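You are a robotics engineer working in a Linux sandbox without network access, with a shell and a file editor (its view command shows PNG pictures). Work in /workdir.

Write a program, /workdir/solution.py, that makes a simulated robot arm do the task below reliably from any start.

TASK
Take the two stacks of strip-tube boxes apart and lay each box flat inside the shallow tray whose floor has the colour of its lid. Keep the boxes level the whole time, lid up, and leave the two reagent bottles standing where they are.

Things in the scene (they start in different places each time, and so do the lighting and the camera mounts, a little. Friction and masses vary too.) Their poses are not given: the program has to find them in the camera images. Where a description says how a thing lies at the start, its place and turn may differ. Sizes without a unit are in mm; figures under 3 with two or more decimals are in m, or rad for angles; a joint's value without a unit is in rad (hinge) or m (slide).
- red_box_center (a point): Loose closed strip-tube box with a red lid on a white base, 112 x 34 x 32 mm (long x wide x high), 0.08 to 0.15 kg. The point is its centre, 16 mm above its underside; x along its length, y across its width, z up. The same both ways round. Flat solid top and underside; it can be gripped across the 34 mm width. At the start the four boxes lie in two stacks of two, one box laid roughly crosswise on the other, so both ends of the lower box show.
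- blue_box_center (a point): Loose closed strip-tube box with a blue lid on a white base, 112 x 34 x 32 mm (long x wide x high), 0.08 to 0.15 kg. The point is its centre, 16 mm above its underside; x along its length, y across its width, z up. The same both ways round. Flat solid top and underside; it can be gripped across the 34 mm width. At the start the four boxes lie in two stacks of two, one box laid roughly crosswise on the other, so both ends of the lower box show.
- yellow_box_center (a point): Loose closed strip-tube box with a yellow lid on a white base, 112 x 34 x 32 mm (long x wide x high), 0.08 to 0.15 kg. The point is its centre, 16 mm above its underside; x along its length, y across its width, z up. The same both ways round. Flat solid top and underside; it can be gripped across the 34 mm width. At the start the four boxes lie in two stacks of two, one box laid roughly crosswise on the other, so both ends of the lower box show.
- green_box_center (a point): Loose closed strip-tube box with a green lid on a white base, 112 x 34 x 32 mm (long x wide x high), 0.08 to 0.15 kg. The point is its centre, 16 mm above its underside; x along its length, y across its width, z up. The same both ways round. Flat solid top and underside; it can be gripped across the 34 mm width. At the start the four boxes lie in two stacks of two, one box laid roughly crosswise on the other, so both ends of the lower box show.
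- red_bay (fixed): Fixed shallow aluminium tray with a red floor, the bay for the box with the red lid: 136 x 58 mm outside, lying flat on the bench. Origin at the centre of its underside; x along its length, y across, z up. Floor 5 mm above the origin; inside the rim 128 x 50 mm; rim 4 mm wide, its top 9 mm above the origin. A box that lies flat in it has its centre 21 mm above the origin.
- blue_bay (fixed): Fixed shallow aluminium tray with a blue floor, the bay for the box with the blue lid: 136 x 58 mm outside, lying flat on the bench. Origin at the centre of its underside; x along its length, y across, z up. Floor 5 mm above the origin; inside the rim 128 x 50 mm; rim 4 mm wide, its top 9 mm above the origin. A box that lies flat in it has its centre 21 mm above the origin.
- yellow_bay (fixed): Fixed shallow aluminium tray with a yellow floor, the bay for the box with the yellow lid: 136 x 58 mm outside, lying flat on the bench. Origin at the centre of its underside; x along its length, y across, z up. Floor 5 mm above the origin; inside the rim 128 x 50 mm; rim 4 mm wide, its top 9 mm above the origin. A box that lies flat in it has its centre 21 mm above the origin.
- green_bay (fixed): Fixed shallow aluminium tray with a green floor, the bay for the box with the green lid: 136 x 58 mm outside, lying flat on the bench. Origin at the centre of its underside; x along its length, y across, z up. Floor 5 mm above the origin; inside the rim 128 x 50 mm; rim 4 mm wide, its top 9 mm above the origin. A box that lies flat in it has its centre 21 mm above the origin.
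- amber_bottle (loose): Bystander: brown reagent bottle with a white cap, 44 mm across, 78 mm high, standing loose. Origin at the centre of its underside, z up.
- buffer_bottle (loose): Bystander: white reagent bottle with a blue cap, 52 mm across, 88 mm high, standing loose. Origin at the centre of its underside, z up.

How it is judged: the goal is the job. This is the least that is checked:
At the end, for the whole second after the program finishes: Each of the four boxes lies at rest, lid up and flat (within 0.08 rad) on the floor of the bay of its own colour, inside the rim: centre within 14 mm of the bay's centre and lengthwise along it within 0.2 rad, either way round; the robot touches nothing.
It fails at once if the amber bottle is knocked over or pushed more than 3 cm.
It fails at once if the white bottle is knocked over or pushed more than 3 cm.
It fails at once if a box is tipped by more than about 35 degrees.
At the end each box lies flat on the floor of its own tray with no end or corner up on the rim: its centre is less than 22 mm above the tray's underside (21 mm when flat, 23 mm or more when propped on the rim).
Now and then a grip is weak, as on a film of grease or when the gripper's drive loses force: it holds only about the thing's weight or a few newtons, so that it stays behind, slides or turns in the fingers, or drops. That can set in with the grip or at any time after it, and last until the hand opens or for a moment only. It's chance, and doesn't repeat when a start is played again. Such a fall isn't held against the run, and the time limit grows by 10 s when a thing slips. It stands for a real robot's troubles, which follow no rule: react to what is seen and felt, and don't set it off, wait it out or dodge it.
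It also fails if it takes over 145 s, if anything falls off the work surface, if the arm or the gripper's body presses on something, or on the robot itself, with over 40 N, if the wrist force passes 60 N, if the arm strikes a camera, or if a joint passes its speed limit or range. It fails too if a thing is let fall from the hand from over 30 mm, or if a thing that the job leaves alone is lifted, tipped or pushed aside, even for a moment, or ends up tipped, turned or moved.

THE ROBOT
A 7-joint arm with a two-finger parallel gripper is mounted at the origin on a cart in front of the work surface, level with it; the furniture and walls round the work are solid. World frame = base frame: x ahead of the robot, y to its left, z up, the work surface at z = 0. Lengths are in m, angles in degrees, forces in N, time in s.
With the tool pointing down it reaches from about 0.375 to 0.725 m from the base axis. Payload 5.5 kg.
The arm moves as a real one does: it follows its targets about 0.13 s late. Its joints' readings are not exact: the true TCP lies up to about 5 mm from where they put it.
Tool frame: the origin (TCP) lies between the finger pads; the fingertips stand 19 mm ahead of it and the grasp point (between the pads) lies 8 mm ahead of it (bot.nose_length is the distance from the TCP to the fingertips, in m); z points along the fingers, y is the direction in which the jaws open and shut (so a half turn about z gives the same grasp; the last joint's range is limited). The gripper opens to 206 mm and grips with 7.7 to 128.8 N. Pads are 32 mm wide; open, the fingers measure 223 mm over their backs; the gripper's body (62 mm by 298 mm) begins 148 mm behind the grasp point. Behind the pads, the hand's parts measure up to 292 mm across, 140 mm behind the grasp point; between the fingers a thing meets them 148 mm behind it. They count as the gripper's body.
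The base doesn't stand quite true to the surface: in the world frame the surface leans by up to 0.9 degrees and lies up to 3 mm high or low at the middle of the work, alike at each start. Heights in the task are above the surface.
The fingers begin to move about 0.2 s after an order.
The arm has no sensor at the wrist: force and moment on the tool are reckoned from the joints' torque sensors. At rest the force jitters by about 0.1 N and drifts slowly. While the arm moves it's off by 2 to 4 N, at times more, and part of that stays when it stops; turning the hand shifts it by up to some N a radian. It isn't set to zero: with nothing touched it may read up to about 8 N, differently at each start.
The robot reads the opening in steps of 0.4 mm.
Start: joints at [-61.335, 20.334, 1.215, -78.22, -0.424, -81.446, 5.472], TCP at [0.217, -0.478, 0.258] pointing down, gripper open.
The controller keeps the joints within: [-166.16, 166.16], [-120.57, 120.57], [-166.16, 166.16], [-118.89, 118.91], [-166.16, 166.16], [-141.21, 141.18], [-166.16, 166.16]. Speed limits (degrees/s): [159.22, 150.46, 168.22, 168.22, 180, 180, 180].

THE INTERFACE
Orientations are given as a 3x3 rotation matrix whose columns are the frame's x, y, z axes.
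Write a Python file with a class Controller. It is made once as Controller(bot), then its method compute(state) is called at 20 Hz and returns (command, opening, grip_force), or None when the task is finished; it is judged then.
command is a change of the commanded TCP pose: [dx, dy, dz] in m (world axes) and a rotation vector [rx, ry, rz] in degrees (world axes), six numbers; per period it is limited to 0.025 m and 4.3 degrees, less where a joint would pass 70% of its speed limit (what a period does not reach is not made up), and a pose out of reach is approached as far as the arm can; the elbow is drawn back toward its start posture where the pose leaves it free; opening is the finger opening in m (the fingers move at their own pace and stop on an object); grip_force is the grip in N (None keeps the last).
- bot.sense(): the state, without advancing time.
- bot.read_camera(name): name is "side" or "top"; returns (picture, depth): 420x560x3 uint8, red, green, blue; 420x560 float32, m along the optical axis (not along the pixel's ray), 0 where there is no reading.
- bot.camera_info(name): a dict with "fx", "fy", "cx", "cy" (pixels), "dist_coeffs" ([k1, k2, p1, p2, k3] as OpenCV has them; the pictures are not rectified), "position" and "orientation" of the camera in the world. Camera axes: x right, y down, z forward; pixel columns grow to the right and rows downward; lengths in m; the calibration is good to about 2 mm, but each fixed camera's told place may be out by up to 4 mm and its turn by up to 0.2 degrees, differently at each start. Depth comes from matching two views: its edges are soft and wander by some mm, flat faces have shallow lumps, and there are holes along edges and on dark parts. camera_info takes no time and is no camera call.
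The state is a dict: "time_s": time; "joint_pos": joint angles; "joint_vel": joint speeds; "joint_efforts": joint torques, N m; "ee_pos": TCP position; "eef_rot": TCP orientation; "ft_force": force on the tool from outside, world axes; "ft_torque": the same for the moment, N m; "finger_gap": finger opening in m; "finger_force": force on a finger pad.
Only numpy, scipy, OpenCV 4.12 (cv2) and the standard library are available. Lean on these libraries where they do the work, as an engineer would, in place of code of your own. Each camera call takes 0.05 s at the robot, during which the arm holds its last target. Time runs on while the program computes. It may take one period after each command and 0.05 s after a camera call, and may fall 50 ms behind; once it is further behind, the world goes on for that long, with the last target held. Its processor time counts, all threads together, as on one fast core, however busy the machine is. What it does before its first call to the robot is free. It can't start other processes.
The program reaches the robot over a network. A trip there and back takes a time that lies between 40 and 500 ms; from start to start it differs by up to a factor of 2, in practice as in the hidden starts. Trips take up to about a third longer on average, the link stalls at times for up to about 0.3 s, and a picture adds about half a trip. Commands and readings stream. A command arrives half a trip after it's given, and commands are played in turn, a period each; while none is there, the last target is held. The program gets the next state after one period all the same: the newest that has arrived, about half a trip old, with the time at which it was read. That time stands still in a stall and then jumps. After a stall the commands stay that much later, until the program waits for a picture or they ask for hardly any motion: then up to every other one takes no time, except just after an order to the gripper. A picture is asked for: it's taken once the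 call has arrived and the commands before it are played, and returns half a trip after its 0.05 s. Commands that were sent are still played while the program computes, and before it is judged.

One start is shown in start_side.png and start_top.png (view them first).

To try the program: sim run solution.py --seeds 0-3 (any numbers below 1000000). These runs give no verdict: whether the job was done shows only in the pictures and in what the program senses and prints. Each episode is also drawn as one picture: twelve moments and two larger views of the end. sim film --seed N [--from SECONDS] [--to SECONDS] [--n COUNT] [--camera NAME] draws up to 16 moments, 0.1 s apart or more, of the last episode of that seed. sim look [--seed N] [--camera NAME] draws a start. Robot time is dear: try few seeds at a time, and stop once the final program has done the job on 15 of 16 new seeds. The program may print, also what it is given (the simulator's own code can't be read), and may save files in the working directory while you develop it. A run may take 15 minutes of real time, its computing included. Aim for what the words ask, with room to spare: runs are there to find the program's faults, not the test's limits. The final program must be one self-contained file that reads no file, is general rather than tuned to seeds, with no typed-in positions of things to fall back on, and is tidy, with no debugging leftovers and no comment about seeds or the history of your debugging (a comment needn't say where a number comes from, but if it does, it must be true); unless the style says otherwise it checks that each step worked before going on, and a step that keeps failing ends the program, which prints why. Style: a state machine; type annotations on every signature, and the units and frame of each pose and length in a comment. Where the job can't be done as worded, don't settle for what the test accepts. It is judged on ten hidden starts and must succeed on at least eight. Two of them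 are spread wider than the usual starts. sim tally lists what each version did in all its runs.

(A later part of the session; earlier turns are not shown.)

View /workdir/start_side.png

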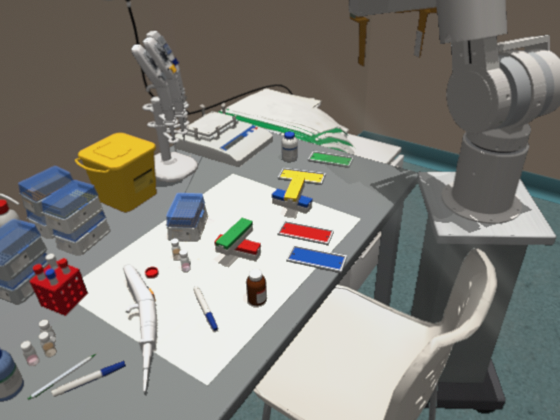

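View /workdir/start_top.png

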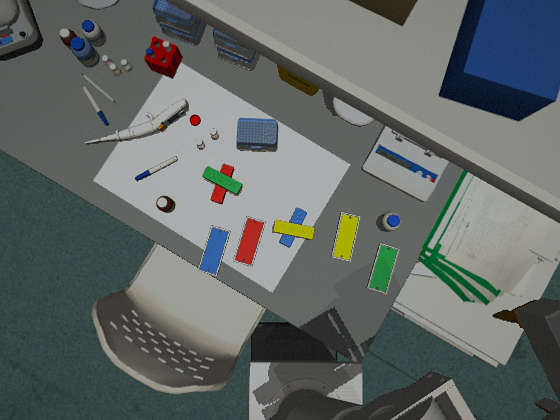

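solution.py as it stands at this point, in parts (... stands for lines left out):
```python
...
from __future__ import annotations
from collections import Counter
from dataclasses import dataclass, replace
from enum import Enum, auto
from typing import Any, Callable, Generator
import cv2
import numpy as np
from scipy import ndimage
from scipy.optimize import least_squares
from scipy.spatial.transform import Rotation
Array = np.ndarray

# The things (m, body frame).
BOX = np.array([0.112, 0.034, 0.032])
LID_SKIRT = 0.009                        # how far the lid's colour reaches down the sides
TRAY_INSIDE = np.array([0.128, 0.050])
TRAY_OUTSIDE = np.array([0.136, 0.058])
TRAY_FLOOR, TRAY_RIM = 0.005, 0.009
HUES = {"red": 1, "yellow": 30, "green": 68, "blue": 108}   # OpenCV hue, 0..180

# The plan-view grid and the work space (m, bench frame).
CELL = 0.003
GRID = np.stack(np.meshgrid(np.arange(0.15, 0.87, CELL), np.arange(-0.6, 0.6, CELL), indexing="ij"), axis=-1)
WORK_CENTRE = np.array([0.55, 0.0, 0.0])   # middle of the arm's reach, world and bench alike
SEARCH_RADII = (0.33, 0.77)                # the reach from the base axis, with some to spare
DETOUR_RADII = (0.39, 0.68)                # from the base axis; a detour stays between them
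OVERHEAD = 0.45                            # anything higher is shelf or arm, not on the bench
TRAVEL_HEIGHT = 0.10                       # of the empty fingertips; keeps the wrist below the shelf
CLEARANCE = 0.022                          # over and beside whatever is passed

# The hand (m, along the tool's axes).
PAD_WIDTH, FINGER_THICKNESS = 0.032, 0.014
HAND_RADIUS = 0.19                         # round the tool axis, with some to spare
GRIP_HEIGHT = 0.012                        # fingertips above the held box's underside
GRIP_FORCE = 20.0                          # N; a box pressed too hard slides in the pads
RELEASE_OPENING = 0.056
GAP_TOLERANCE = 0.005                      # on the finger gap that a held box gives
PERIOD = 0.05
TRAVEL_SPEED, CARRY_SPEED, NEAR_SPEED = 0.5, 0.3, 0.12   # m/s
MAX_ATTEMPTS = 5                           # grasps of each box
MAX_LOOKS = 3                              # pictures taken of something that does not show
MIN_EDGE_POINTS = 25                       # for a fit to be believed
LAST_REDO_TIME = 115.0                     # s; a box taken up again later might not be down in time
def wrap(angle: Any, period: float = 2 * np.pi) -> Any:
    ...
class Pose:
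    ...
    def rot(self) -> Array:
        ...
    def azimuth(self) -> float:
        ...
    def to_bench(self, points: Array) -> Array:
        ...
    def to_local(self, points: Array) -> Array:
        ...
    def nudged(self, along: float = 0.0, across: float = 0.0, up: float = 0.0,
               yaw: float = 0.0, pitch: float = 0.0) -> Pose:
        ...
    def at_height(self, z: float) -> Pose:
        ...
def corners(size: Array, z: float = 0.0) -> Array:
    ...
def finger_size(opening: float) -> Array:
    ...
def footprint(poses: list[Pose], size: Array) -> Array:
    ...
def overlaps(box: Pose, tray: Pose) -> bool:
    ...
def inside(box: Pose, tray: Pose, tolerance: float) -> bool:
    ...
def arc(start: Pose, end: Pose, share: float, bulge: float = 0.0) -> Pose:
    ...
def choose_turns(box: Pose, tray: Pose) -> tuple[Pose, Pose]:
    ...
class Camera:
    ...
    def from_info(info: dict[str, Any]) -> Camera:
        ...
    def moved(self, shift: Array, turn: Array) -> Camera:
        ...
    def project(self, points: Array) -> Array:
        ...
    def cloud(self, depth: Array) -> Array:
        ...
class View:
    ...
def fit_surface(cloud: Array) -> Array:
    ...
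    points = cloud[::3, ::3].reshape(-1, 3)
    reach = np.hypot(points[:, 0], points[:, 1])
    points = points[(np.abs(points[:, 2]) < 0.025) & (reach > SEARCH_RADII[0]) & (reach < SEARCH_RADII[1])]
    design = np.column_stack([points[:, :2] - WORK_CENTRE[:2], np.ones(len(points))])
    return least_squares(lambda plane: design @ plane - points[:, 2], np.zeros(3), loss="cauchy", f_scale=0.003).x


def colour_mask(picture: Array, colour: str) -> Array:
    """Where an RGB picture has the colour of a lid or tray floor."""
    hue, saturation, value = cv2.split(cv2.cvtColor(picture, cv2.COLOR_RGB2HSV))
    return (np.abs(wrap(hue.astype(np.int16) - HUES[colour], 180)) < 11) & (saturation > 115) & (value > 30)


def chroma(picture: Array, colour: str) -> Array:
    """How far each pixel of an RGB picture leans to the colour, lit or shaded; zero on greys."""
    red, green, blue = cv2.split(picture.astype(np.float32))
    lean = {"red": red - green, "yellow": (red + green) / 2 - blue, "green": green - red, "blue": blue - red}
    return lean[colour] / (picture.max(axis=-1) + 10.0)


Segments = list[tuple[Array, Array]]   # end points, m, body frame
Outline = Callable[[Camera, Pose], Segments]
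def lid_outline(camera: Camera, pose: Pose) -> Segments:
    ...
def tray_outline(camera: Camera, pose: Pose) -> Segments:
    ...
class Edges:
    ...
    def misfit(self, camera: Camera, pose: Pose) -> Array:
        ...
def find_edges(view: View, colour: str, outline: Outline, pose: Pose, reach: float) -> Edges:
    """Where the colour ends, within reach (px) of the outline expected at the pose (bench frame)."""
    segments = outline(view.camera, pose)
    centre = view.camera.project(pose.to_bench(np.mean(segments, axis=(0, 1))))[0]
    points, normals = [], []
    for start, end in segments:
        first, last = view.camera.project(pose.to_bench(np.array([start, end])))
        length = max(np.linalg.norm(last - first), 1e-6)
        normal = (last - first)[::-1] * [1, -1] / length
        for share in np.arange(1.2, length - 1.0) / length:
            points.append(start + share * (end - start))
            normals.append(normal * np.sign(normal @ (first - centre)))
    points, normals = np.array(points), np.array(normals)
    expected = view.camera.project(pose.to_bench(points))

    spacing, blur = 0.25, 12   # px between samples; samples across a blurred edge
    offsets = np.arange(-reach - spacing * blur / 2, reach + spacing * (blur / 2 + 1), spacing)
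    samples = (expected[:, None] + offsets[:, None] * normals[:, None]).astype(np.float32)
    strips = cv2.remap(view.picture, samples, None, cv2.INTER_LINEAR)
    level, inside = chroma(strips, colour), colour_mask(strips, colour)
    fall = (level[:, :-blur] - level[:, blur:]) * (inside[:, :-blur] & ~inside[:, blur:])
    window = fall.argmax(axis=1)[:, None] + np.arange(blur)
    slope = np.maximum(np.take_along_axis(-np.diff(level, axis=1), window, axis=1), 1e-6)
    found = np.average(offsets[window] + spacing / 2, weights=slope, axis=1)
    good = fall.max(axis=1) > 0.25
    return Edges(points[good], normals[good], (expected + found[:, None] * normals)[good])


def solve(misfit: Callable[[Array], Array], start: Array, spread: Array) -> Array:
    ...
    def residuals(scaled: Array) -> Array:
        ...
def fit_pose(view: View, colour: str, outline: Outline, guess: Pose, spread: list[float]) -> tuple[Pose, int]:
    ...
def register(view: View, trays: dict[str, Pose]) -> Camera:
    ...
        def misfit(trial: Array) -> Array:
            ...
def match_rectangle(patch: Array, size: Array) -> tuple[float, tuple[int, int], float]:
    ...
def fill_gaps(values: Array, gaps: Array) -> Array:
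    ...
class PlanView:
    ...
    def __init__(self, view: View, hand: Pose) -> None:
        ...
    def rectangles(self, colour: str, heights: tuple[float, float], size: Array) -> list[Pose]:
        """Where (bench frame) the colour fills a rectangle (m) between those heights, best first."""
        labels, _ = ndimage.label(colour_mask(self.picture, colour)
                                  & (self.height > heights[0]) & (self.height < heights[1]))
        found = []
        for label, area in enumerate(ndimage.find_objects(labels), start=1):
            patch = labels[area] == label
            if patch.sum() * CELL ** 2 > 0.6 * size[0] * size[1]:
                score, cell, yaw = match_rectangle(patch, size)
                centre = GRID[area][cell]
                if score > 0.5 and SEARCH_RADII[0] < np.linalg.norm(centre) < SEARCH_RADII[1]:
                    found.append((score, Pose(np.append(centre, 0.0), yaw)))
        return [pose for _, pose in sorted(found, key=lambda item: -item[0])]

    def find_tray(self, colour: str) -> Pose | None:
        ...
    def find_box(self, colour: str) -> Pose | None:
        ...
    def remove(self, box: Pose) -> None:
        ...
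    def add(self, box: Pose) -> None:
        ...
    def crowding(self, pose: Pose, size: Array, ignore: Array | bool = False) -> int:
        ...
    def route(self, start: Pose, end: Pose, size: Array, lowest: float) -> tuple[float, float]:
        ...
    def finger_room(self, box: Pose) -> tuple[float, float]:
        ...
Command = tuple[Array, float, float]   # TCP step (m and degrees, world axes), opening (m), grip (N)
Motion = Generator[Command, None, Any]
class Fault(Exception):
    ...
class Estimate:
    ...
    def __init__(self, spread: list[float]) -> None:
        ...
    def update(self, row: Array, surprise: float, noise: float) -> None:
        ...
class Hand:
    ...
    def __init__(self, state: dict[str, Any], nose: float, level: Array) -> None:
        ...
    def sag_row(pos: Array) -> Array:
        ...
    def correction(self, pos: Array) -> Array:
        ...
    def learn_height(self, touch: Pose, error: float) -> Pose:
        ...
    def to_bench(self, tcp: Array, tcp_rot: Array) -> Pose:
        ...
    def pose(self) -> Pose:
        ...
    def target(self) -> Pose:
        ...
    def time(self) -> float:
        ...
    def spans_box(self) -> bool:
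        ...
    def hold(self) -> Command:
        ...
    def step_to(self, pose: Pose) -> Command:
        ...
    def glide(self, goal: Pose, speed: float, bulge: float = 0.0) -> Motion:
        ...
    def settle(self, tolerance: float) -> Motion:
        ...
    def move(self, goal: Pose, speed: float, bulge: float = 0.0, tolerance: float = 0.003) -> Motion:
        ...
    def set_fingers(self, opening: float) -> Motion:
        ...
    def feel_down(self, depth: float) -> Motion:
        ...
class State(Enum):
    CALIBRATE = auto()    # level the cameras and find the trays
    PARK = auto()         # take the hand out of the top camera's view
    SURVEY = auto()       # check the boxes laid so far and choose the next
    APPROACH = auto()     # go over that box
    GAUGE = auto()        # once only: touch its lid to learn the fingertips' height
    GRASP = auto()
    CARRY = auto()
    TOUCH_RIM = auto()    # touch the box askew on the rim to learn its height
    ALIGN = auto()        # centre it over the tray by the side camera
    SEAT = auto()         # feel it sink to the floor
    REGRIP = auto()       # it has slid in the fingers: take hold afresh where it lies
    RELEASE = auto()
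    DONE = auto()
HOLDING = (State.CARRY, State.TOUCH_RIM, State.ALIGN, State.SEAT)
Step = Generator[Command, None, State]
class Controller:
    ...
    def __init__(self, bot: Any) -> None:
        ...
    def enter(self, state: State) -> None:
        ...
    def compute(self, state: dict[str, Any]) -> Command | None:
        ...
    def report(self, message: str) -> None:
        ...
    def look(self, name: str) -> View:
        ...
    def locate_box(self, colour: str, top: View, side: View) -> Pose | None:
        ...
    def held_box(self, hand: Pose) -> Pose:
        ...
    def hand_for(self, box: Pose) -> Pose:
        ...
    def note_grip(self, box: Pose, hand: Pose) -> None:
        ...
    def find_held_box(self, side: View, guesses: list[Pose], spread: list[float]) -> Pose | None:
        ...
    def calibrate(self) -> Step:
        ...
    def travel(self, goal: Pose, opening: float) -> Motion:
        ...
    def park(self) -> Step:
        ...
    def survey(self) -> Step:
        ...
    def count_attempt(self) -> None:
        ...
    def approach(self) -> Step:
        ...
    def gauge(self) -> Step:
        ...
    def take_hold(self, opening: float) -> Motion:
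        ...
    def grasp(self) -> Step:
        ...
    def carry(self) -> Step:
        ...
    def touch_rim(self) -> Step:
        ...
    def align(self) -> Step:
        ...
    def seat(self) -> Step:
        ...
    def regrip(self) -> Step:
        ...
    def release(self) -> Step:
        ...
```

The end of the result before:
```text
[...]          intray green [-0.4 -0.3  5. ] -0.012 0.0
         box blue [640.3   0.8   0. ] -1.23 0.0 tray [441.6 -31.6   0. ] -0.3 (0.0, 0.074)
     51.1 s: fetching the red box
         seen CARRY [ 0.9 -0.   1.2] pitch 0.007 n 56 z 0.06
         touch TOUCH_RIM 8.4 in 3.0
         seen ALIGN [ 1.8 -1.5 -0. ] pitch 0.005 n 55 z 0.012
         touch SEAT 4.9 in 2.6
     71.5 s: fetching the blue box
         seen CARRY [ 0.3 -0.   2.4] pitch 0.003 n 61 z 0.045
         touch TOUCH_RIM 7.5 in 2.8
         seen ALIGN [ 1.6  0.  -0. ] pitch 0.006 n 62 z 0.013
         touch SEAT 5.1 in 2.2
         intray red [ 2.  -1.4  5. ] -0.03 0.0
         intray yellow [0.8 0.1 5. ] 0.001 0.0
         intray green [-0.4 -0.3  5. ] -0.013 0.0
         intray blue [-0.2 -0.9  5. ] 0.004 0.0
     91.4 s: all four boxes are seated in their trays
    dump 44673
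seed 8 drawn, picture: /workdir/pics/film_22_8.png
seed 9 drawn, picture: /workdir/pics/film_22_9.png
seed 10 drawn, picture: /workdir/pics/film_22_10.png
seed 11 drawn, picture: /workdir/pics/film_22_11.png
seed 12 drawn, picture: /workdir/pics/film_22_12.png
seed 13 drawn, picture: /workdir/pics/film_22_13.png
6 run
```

```bash
cd /workdir; cat > sh.py <<'E'
from solution import *
import pickle,sys
T=[]
for a in sys.argv[1:]:
    k,col=a.split(':');o=pickle.load(open(f'd/r{k}.pkl','rb'));cam=Camera(**o['cams']['side']);tray=Pose(**o['trays'][col]);F={f[0]:Pose(*f[1:]) for f in o['fits']}
    idx=[i for i,p in enumerate(o['pics']) if p[0]=='side' and p[3]==col and p[2] in('CARRY','ALIGN')]
    for i in (idx[0],idx[-1],len(o['pics'])-1):
        u=cam.project(tray.pos+[0,0,.05])[0].astype(int);P=o['pics'][i][4][0]
        im=cv2.resize(P[u[1]-40:u[1]+40,u[0]-45:u[0]+45,::-1],None,fx=6,fy=6,interpolation=cv2.INTER_CUBIC)
        p=F.get(i,tray.at_height(.005 if i==len(o['pics'])-1 else .012))
        for s,e in lid_outline(cam,p):
            x=((cam.project(p.to_bench(np.array([s,e])))-u+[45.5,40.5])*6).astype(int);cv2.line(im,tuple(x[0]),tuple(x[1]),(255,0,255),1)
        for q in find_edges(View(cam,*o['pics'][i][4]),col,lid_outline,p,3).pixels: cv2.circle(im,tuple(((q-u+[45.5,40.5])*6).astype(int)),2,(0,0,0),-1)
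        T.append(im)
cv2.imwrite('t.png',np.vstack([np.hstack(T[i:i+3]) for i in range(0,len(T),3)]))
E
python3 sh.py 42178:green 43523:green 43523:blue 42501:green
```

View /workdir/t.png

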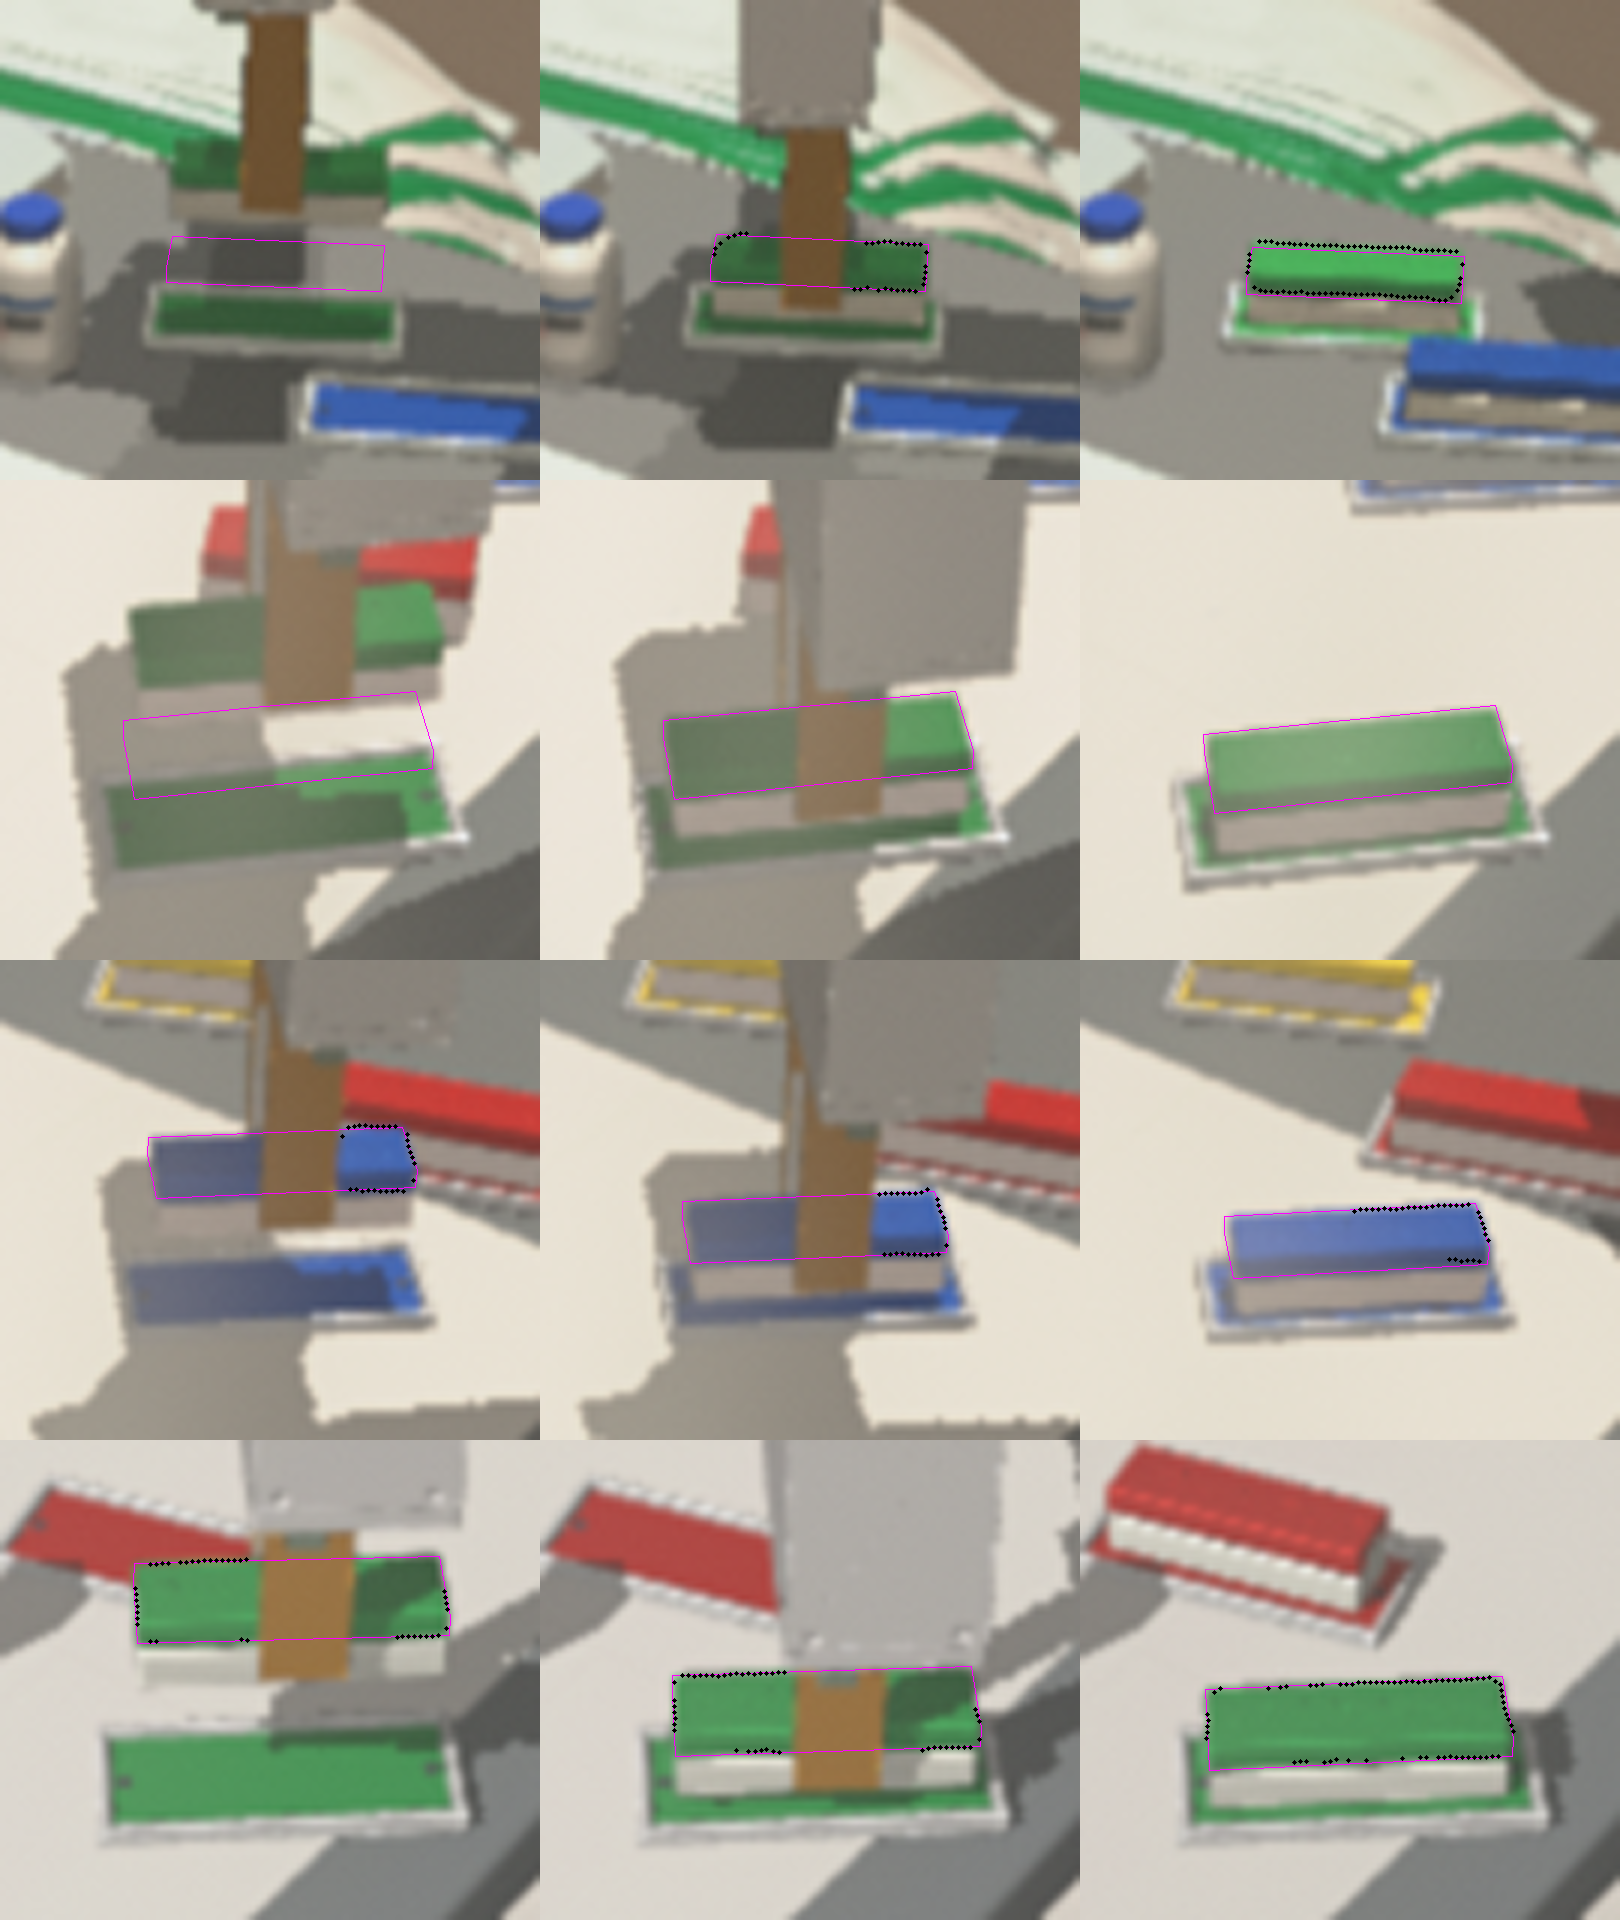

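```bash
cd /workdir; cat > st.py <<'E'
from solution import *
import pickle,glob
T=[]
for f in sorted(glob.glob('d/r*.pkl')):
    o=pickle.load(open(f,'rb'));row=f[3:8]
    for j,n in enumerate(('top','side')):
        cam=Camera(**o['cams'][n]);P=o['pics'][j][4][0];H=cv2.cvtColor(P,cv2.COLOR_RGB2HSV)
        for c in HUES:
            u=cam.project(Pose(**o['trays'][c]).pos+[0,0,.005])[0].round().astype(int);row+=' %3d,%3d,%3d'%tuple(H[u[1],u[0]])
        row+=' |'
        if n=='top':T.append(P[60:340,100:480,::-1])
    print(row)
T+=[T[0]*0]*(-len(T)%4)
cv2.imwrite('t.png',np.vstack([np.hstack(T[i:i+4]) for i in range(0,len(T),4)]))
E
python3 st.py
```

View /workdir/t.png

```text
41915   2,224,164  29,255,164  68,194,147 108,191,152 |   1,182,195  24,175,232  66,145,178 111,170,182 |
42178   3,209,168  31,225,168  66,192,150 108,190,153 |   2,176,226  29,164,227  64,145,178 110,161,170 |
42279   3,213,165  31,255,164  67,177,163 108,201,170 |   1,212,237  29,186,239  66,170,192 110,201,217 |
42501   2,248,137  26,255,176  71,218,111 109,227,144 |   1,153,173  25,176,225  65,117,148 111,175,182 |
42841   1,216,170  30,255,166  70,177,154 108,196,169 |   1,211,208  28,186,238  68,172,178 109,208,205 |
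43146   1,178,143  30,201,141  69,178,126 110,181,145 |   1,214,209  27,191,220  68,173,159 110,213,183 |
43174   2,235,156  26,255,185  69,246,110 108,212,142 |   0,213,177  24,194,221  67,173,136 110,205,168 |
43523   1,194,171  29,255,195  65,149,116 109,158,160 |   2,175,197  25,162,237  54, 69,163 113,108,175 |
44514   1,228,163  25,255,190  68,184,119 107,225,135 |   1,213,201  25,190,232  67,168,146 109,205,179 |
44673   1,201,175  27,211,186  67,156,131 108,176,159 |   0,213,223  25,191,243  68,171,158 109,204,201 |
44725   1,212,168  24,226,203  69,201,133 109,173,162 |   1,215,198  23,194,227  67,170,165 109,205,167 |
44741   2,241,169  27,255,178  70,253,109 107,219,140 |   1,213,223  26,191,246  66,169,154 109,198,187 |
44921   2,232,164  31,255,163  68,205,138 106,203,170 |   1,189,189  28,169,220  66,147,158 110,169,189 |
44926   2,203,153  31,255,150  70,209,127 109,215,147 |   0,181,231  28,169,235  67,150,187 112,171,215 |
```

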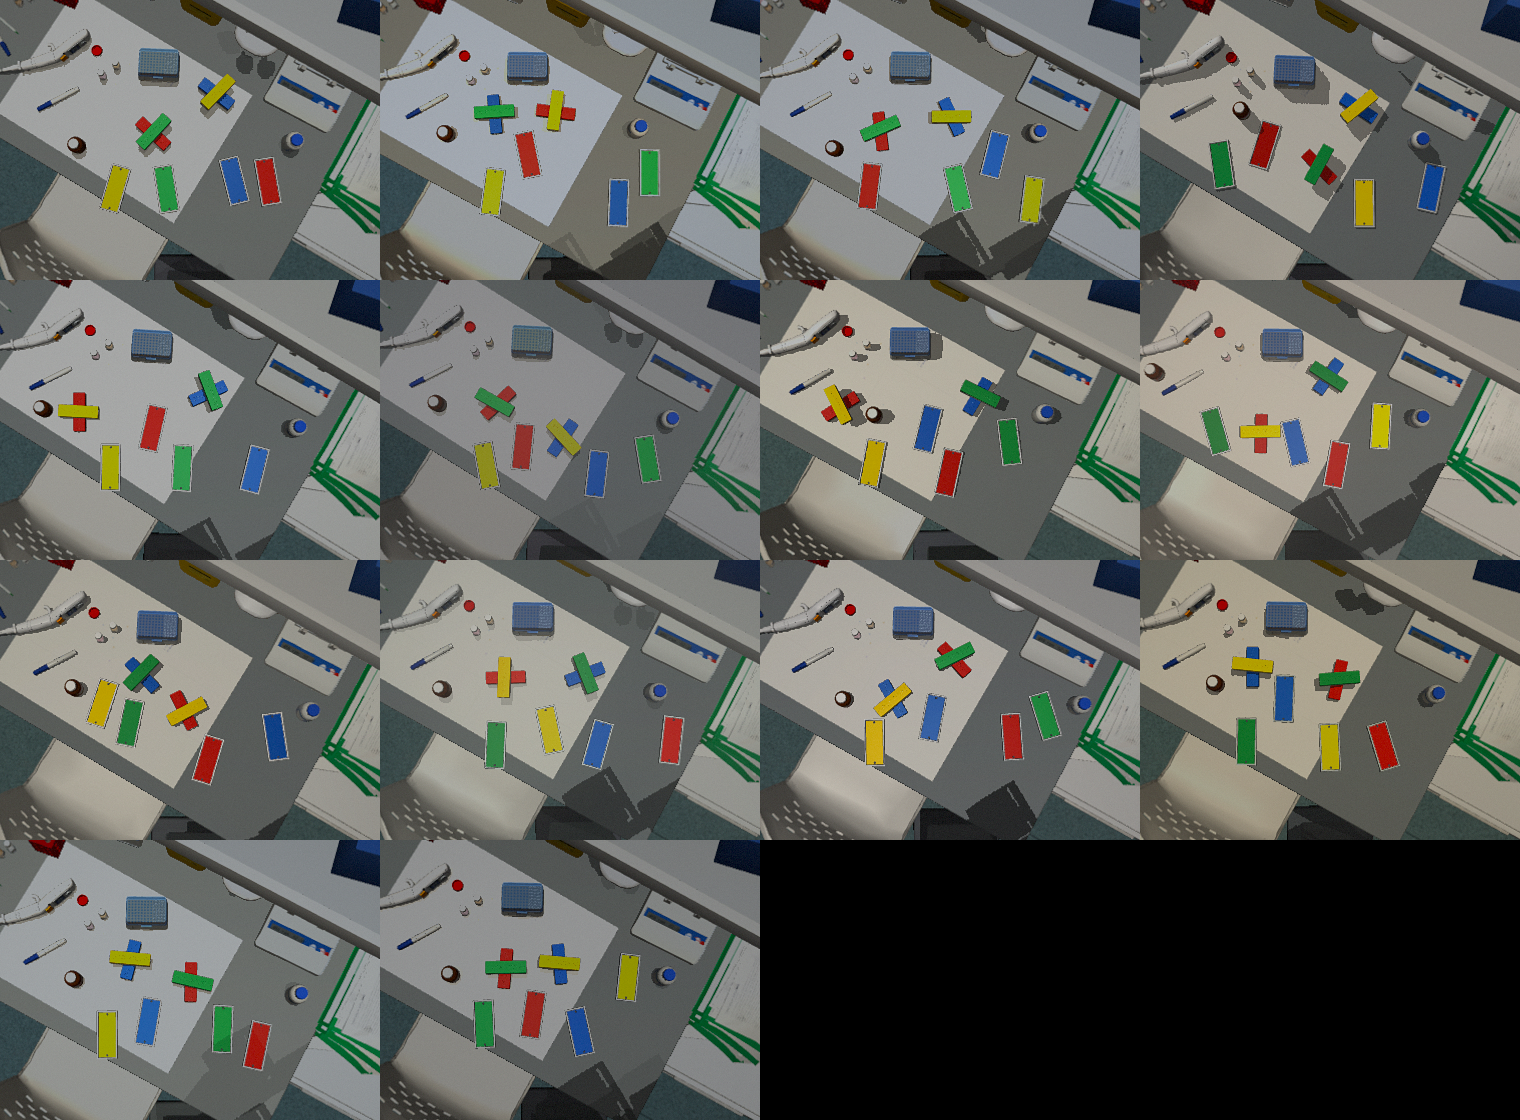

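```bash
cd /workdir; cp solution.py old.py; python3 - <<'E'
s=open('solution.py').read()
def R(a,b):
    global s
    assert s.count(a)==1,a
    s=s.replace(a,b)
def between(a,b,new):
    global s
    i=s.index(a);j=s.index(b,i) if b else len(s)
    s=s[:i]+new+s[j:]
R('''HUES = {"red": 1, "yellow": 30, "green": 68, "blue": 108}   # OpenCV hue, 0..180''','''HUES = {"red": (-14, 11), "yellow": (20, 41), "green": (43, 86), "blue": (95, 130)}   # OpenCV hue''')
R("SEARCH_RADII = (0.33, 0.77) ","SEARCH_RADII = (0.33, 0.76) ")
between("def colour_mask","def chroma",'''def colour_mask(picture: Array, colour: str, least_saturation: int) -> Array:
    """Where an RGB picture has the hue of a lid or tray floor, with that saturation (0..255) or more."""
    hue, saturation, value = cv2.split(cv2.cvtColor(picture, cv2.COLOR_RGB2HSV))
    low, high = HUES[colour]
    return ((hue.astype(np.int16) - low) % 180 <= high - low) & (saturation >= least_saturation) & (value > 20)


''')
between("    level, inside = chroma","    window = ",'''    level = chroma(strips, colour)
    strength = np.maximum(level, 0) * colour_mask(strips, colour, 30)
    # Glare can wash the colours out, so an edge is judged against what lies just beyond it.
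    inner, outer = strength[:, :-blur], strength[:, blur:]
    fall = np.minimum(inner - outer, level[:, :-blur] - level[:, blur:]) * (outer < inner / 2)
''')
R("good = fall.max(axis=1) > 0.25","good = fall.max(axis=1) > 0.1")
between("        labels, _ = ndimage.label(","        return [pose for _, pose in sorted",'''        between, found = (self.height > heights[0]) & (self.height < heights[1]), []
        for saturation in (115, 80, 55):   # the lower ones are for glare
            labels, _ = ndimage.label(colour_mask(self.picture, colour, saturation) & between)
            for label, area in enumerate(ndimage.find_objects(labels), start=1):
                patch = labels[area] == label
                if 0.6 < patch.sum() * CELL ** 2 / (size[0] * size[1]) < 4:
                    score, cell, yaw = match_rectangle(patch, size)
                    centre = GRID[area][cell]
                    if score > 0.5 and SEARCH_RADII[0] < np.linalg.norm(centre) < SEARCH_RADII[1]:
                        found.append((score, Pose(np.append(centre, 0.0), yaw)))
            if any(score > 0.8 for score, _ in found):
                break
''')
open('solution.py','w').write(s)
E
cat > off.py <<'E'
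import pickle,glob,sys,importlib,numpy as np,time
np.set_printoptions(precision=1,suppress=True,linewidth=200)
for mod in ('old','solution'):
  M=importlib.import_module(mod);E=[];N=[];bad=0
  for f in sorted(glob.glob('d/r*.pkl')):
    o=pickle.load(open(f,'rb'));cam=M.Camera(**o['cams']['side']);T={c:M.Pose(**v) for c,v in o['trays'].items()}
    cam=M.register(M.View(cam,*o['pics'][1][4]),T);L=o['log'];t=np.array([l[1]['time_s'] for l in L])
    for c in T:
        i=[i for i,p in enumerate(o['pics']) if p[3]==c and p[2]=='ALIGN'][-1];p=o['pics'][i]
        k=np.searchsorted(t,p[1]+.01);r=next(j for j in range(k,len(L)) if L[j][0]=='RELEASE')
        d=L[k][1]['ee_pos']-L[r][1]['ee_pos'];d[2]-=.0003
        g=M.Pose(T[c].pos+d+[0,0,.005],T[c].yaw)
        a,n=M.fit_pose(M.View(cam,*p[4]),c,M.lid_outline,g,[.01,.01,0,.01,.05])
        b,m=M.fit_pose(M.View(cam,*o['pics'][-1][4]),c,M.lid_outline,T[c].at_height(.005),[.004,.004,0,.08,0])
        e=(g.to_local(a.pos)-T[c].to_local(b.pos))[:2]*1e3;E.append(e);N.append(n)
        if abs(e).max()>2 or n<45:print(mod,f,c,e,n,m,T[c].to_local(b.pos)[:2]*1e3)
  print(mod,np.mean(E,0),np.std(E,0),np.min(N),np.mean(N))
# plan view with haze
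M=importlib.import_module('solution');park=M.Pose(np.array([.217,-.478,.1]))
for f in sorted(glob.glob('d/r*.pkl')):
    o=pickle.load(open(f,'rb'));cam=M.Camera(**o['cams']['top']);T={c:M.Pose(**v) for c,v in o['trays'].items()};out=[]
    for i,p in enumerate(o['pics']):
        if p[0]!='top' or i==0:continue
        res=[]
        for hz,tint in((0,1),(.45,np.array([1.05,1,.88])),(.45,np.array([.92,1,1.08]))):
            im=np.clip((p[4][0]*(1-hz)+hz*190)*tint,0,255).astype(np.uint8);t0=time.time();pv=M.PlanView(M.View(cam,im,p[4][1]),park)
            B={c:pv.find_box(c) for c in T};dt=time.time()-t0
            if not res:B0=B
            s=''.join('-' if B[c] is None and B0[c] is None else '!' if B[c] is None or B0[c] is None or np.linalg.norm(B[c].pos-B0[c].pos)>.008 else c[0] for c in sorted(T))
            if i==2:s+=''.join('.' if (q:=pv.find_tray(c)) is not None and np.linalg.norm(M.fit_pose(M.View(cam,im,None),c,M.tray_outline,q,[.01,.01,0,.1,0])[0].pos-T[c].pos)<.0015 else 'X' for c in T)
            res.append(s)
        out.append('/'.join(res))
    print(f[3:8],*out,round(dt,2))
E
python3 off.py
```

```text
old d/r42178.pkl blue [0.9 2. ] 44 82 [-0.1 -2.7]
old d/r42178.pkl green [-1.4  4.7] 33 77 [ 0.8 -5.2]
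old d/r42279.pkl yellow [-0.5  2.1] 59 78 [ 1.5 -0.7]
old d/r43523.pkl blue [ 0.3 -1.4] 26 32 [-0.3  0.3]
old d/r43523.pkl green [0. 0.] 0 0 [0. 0.]
old d/r44725.pkl green [-1.9  2.4] 44 76 [ 0.7 -1.5]
old d/r44926.pkl yellow [-0.6  2. ] 58 79 [ 1.1 -0.7]
old [-0.2  0. ] [0.8 1.2] 0 62.30357142857143
solution d/r42178.pkl blue [0.9 2.8] 58 82 [-0.1 -3.8]
solution d/r42178.pkl green [-1.3  5.1] 57 77 [ 0.8 -5.4]
solution d/r42279.pkl yellow [-0.5  2.1] 59 78 [ 1.5 -0.9]
solution d/r44725.pkl green [-1.9  2.3] 49 76 [ 0.8 -1.5]
solution [-0.2  0.1] [0.8 1.2] 49 68.08928571428571
41915 -g-y..../-g-y..../-g-y.... -g-y/-g-y/-g-y bgry/bgry/bgry bgry/bgry/bgry 0.13
42178 -g-y..../-g-y..../-g-y.... -g-y/-g-y/-g-y bgry/bgry/bgry bgry/bgry/bgry bgry/bgry/bgry 0.14
42279 -g-y..../-g-y..../-g-y.... -g-y/-g-y/-g-y bg-y/bg-y/bg-y bg-y/bg-y/bg-y bgry/bgry/bgry bgry/bgry/bgry bgry/bgry/bgry 0.14
42501 -g-y..../-g-y..../-g-y.... -g-y/-g-y/-g-y bgry/bgry/bgry bgry/bgry/bgry 0.14
42841 -g-y..../-g-y..../-g-y.... -g-y/-g-y/-g-y bgry/bgry/bgry bgry/bgry/bgry 0.16
43146 -g-y..../-g-y..../-g-y.... -g-y/-g-y/-g-y bg-y/!g-y/bg-y bgry/!gry/bgry bgry/!gry/bgry bgry/!gry/bgry 0.16
43174 -g-y..../-g-y..../-g-y.... -g-y/-g-y/-g-y -gry/-gry/-gry bgry/bgry/bgry bgry/bgry/bgry bgry/bgry/bgry 0.13
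43523 -g-y..../-g-yX.../-g-y.... -g-y/-g-y/-g-y bgry/bgry/bgry bgry/!gry/bgry 0.16
44514 -g-y..../-g-y..../-g-y.... -g-y/-g-y/-g-y -gry/-gry/-gry bgry/bgry/bgry bgry/bgry/bgry bgry/bgry/bgry 0.14
44673 -g-y..../-g-y..../-g-y.... -g-y/-g-y/-g-y bgry/!gry/bgry bgry/bgry/bgry 0.15
44725 -g-y..../-g-y..../-g-y.... -g-y/-g-y/-g-y bg-y/bg-y/bg-y bgry/bgry/bgry bgry/bgry/bgry bgry/bgry/bgry bgry/bgry/bgry 0.17
44741 -g-y..../-g-y..../-g-y.... -g-y/-g-y/-g-y bg-y/bg-y/bg-y bgry/bgry/bgry bgry/bgry/bgry bgry/bgry/bgry 0.13
44921 -g-y..../-g-y..../-g-y.... -g-y/-g-y/-g-y bg-y/bg-y/bg-y bgry/bgry/bgry bgry/bgry/bgry bgry/bgry/bgry bgry/bgry/bgry 0.13
44926 -g-y..../-g-y..../-g-y.... -g-y/-g-y/-g-y bg-y/bg-y/bg-y bgry/bgry/bgry bgry/bgry/bgry bgry/bgry/bgry 0.19
```

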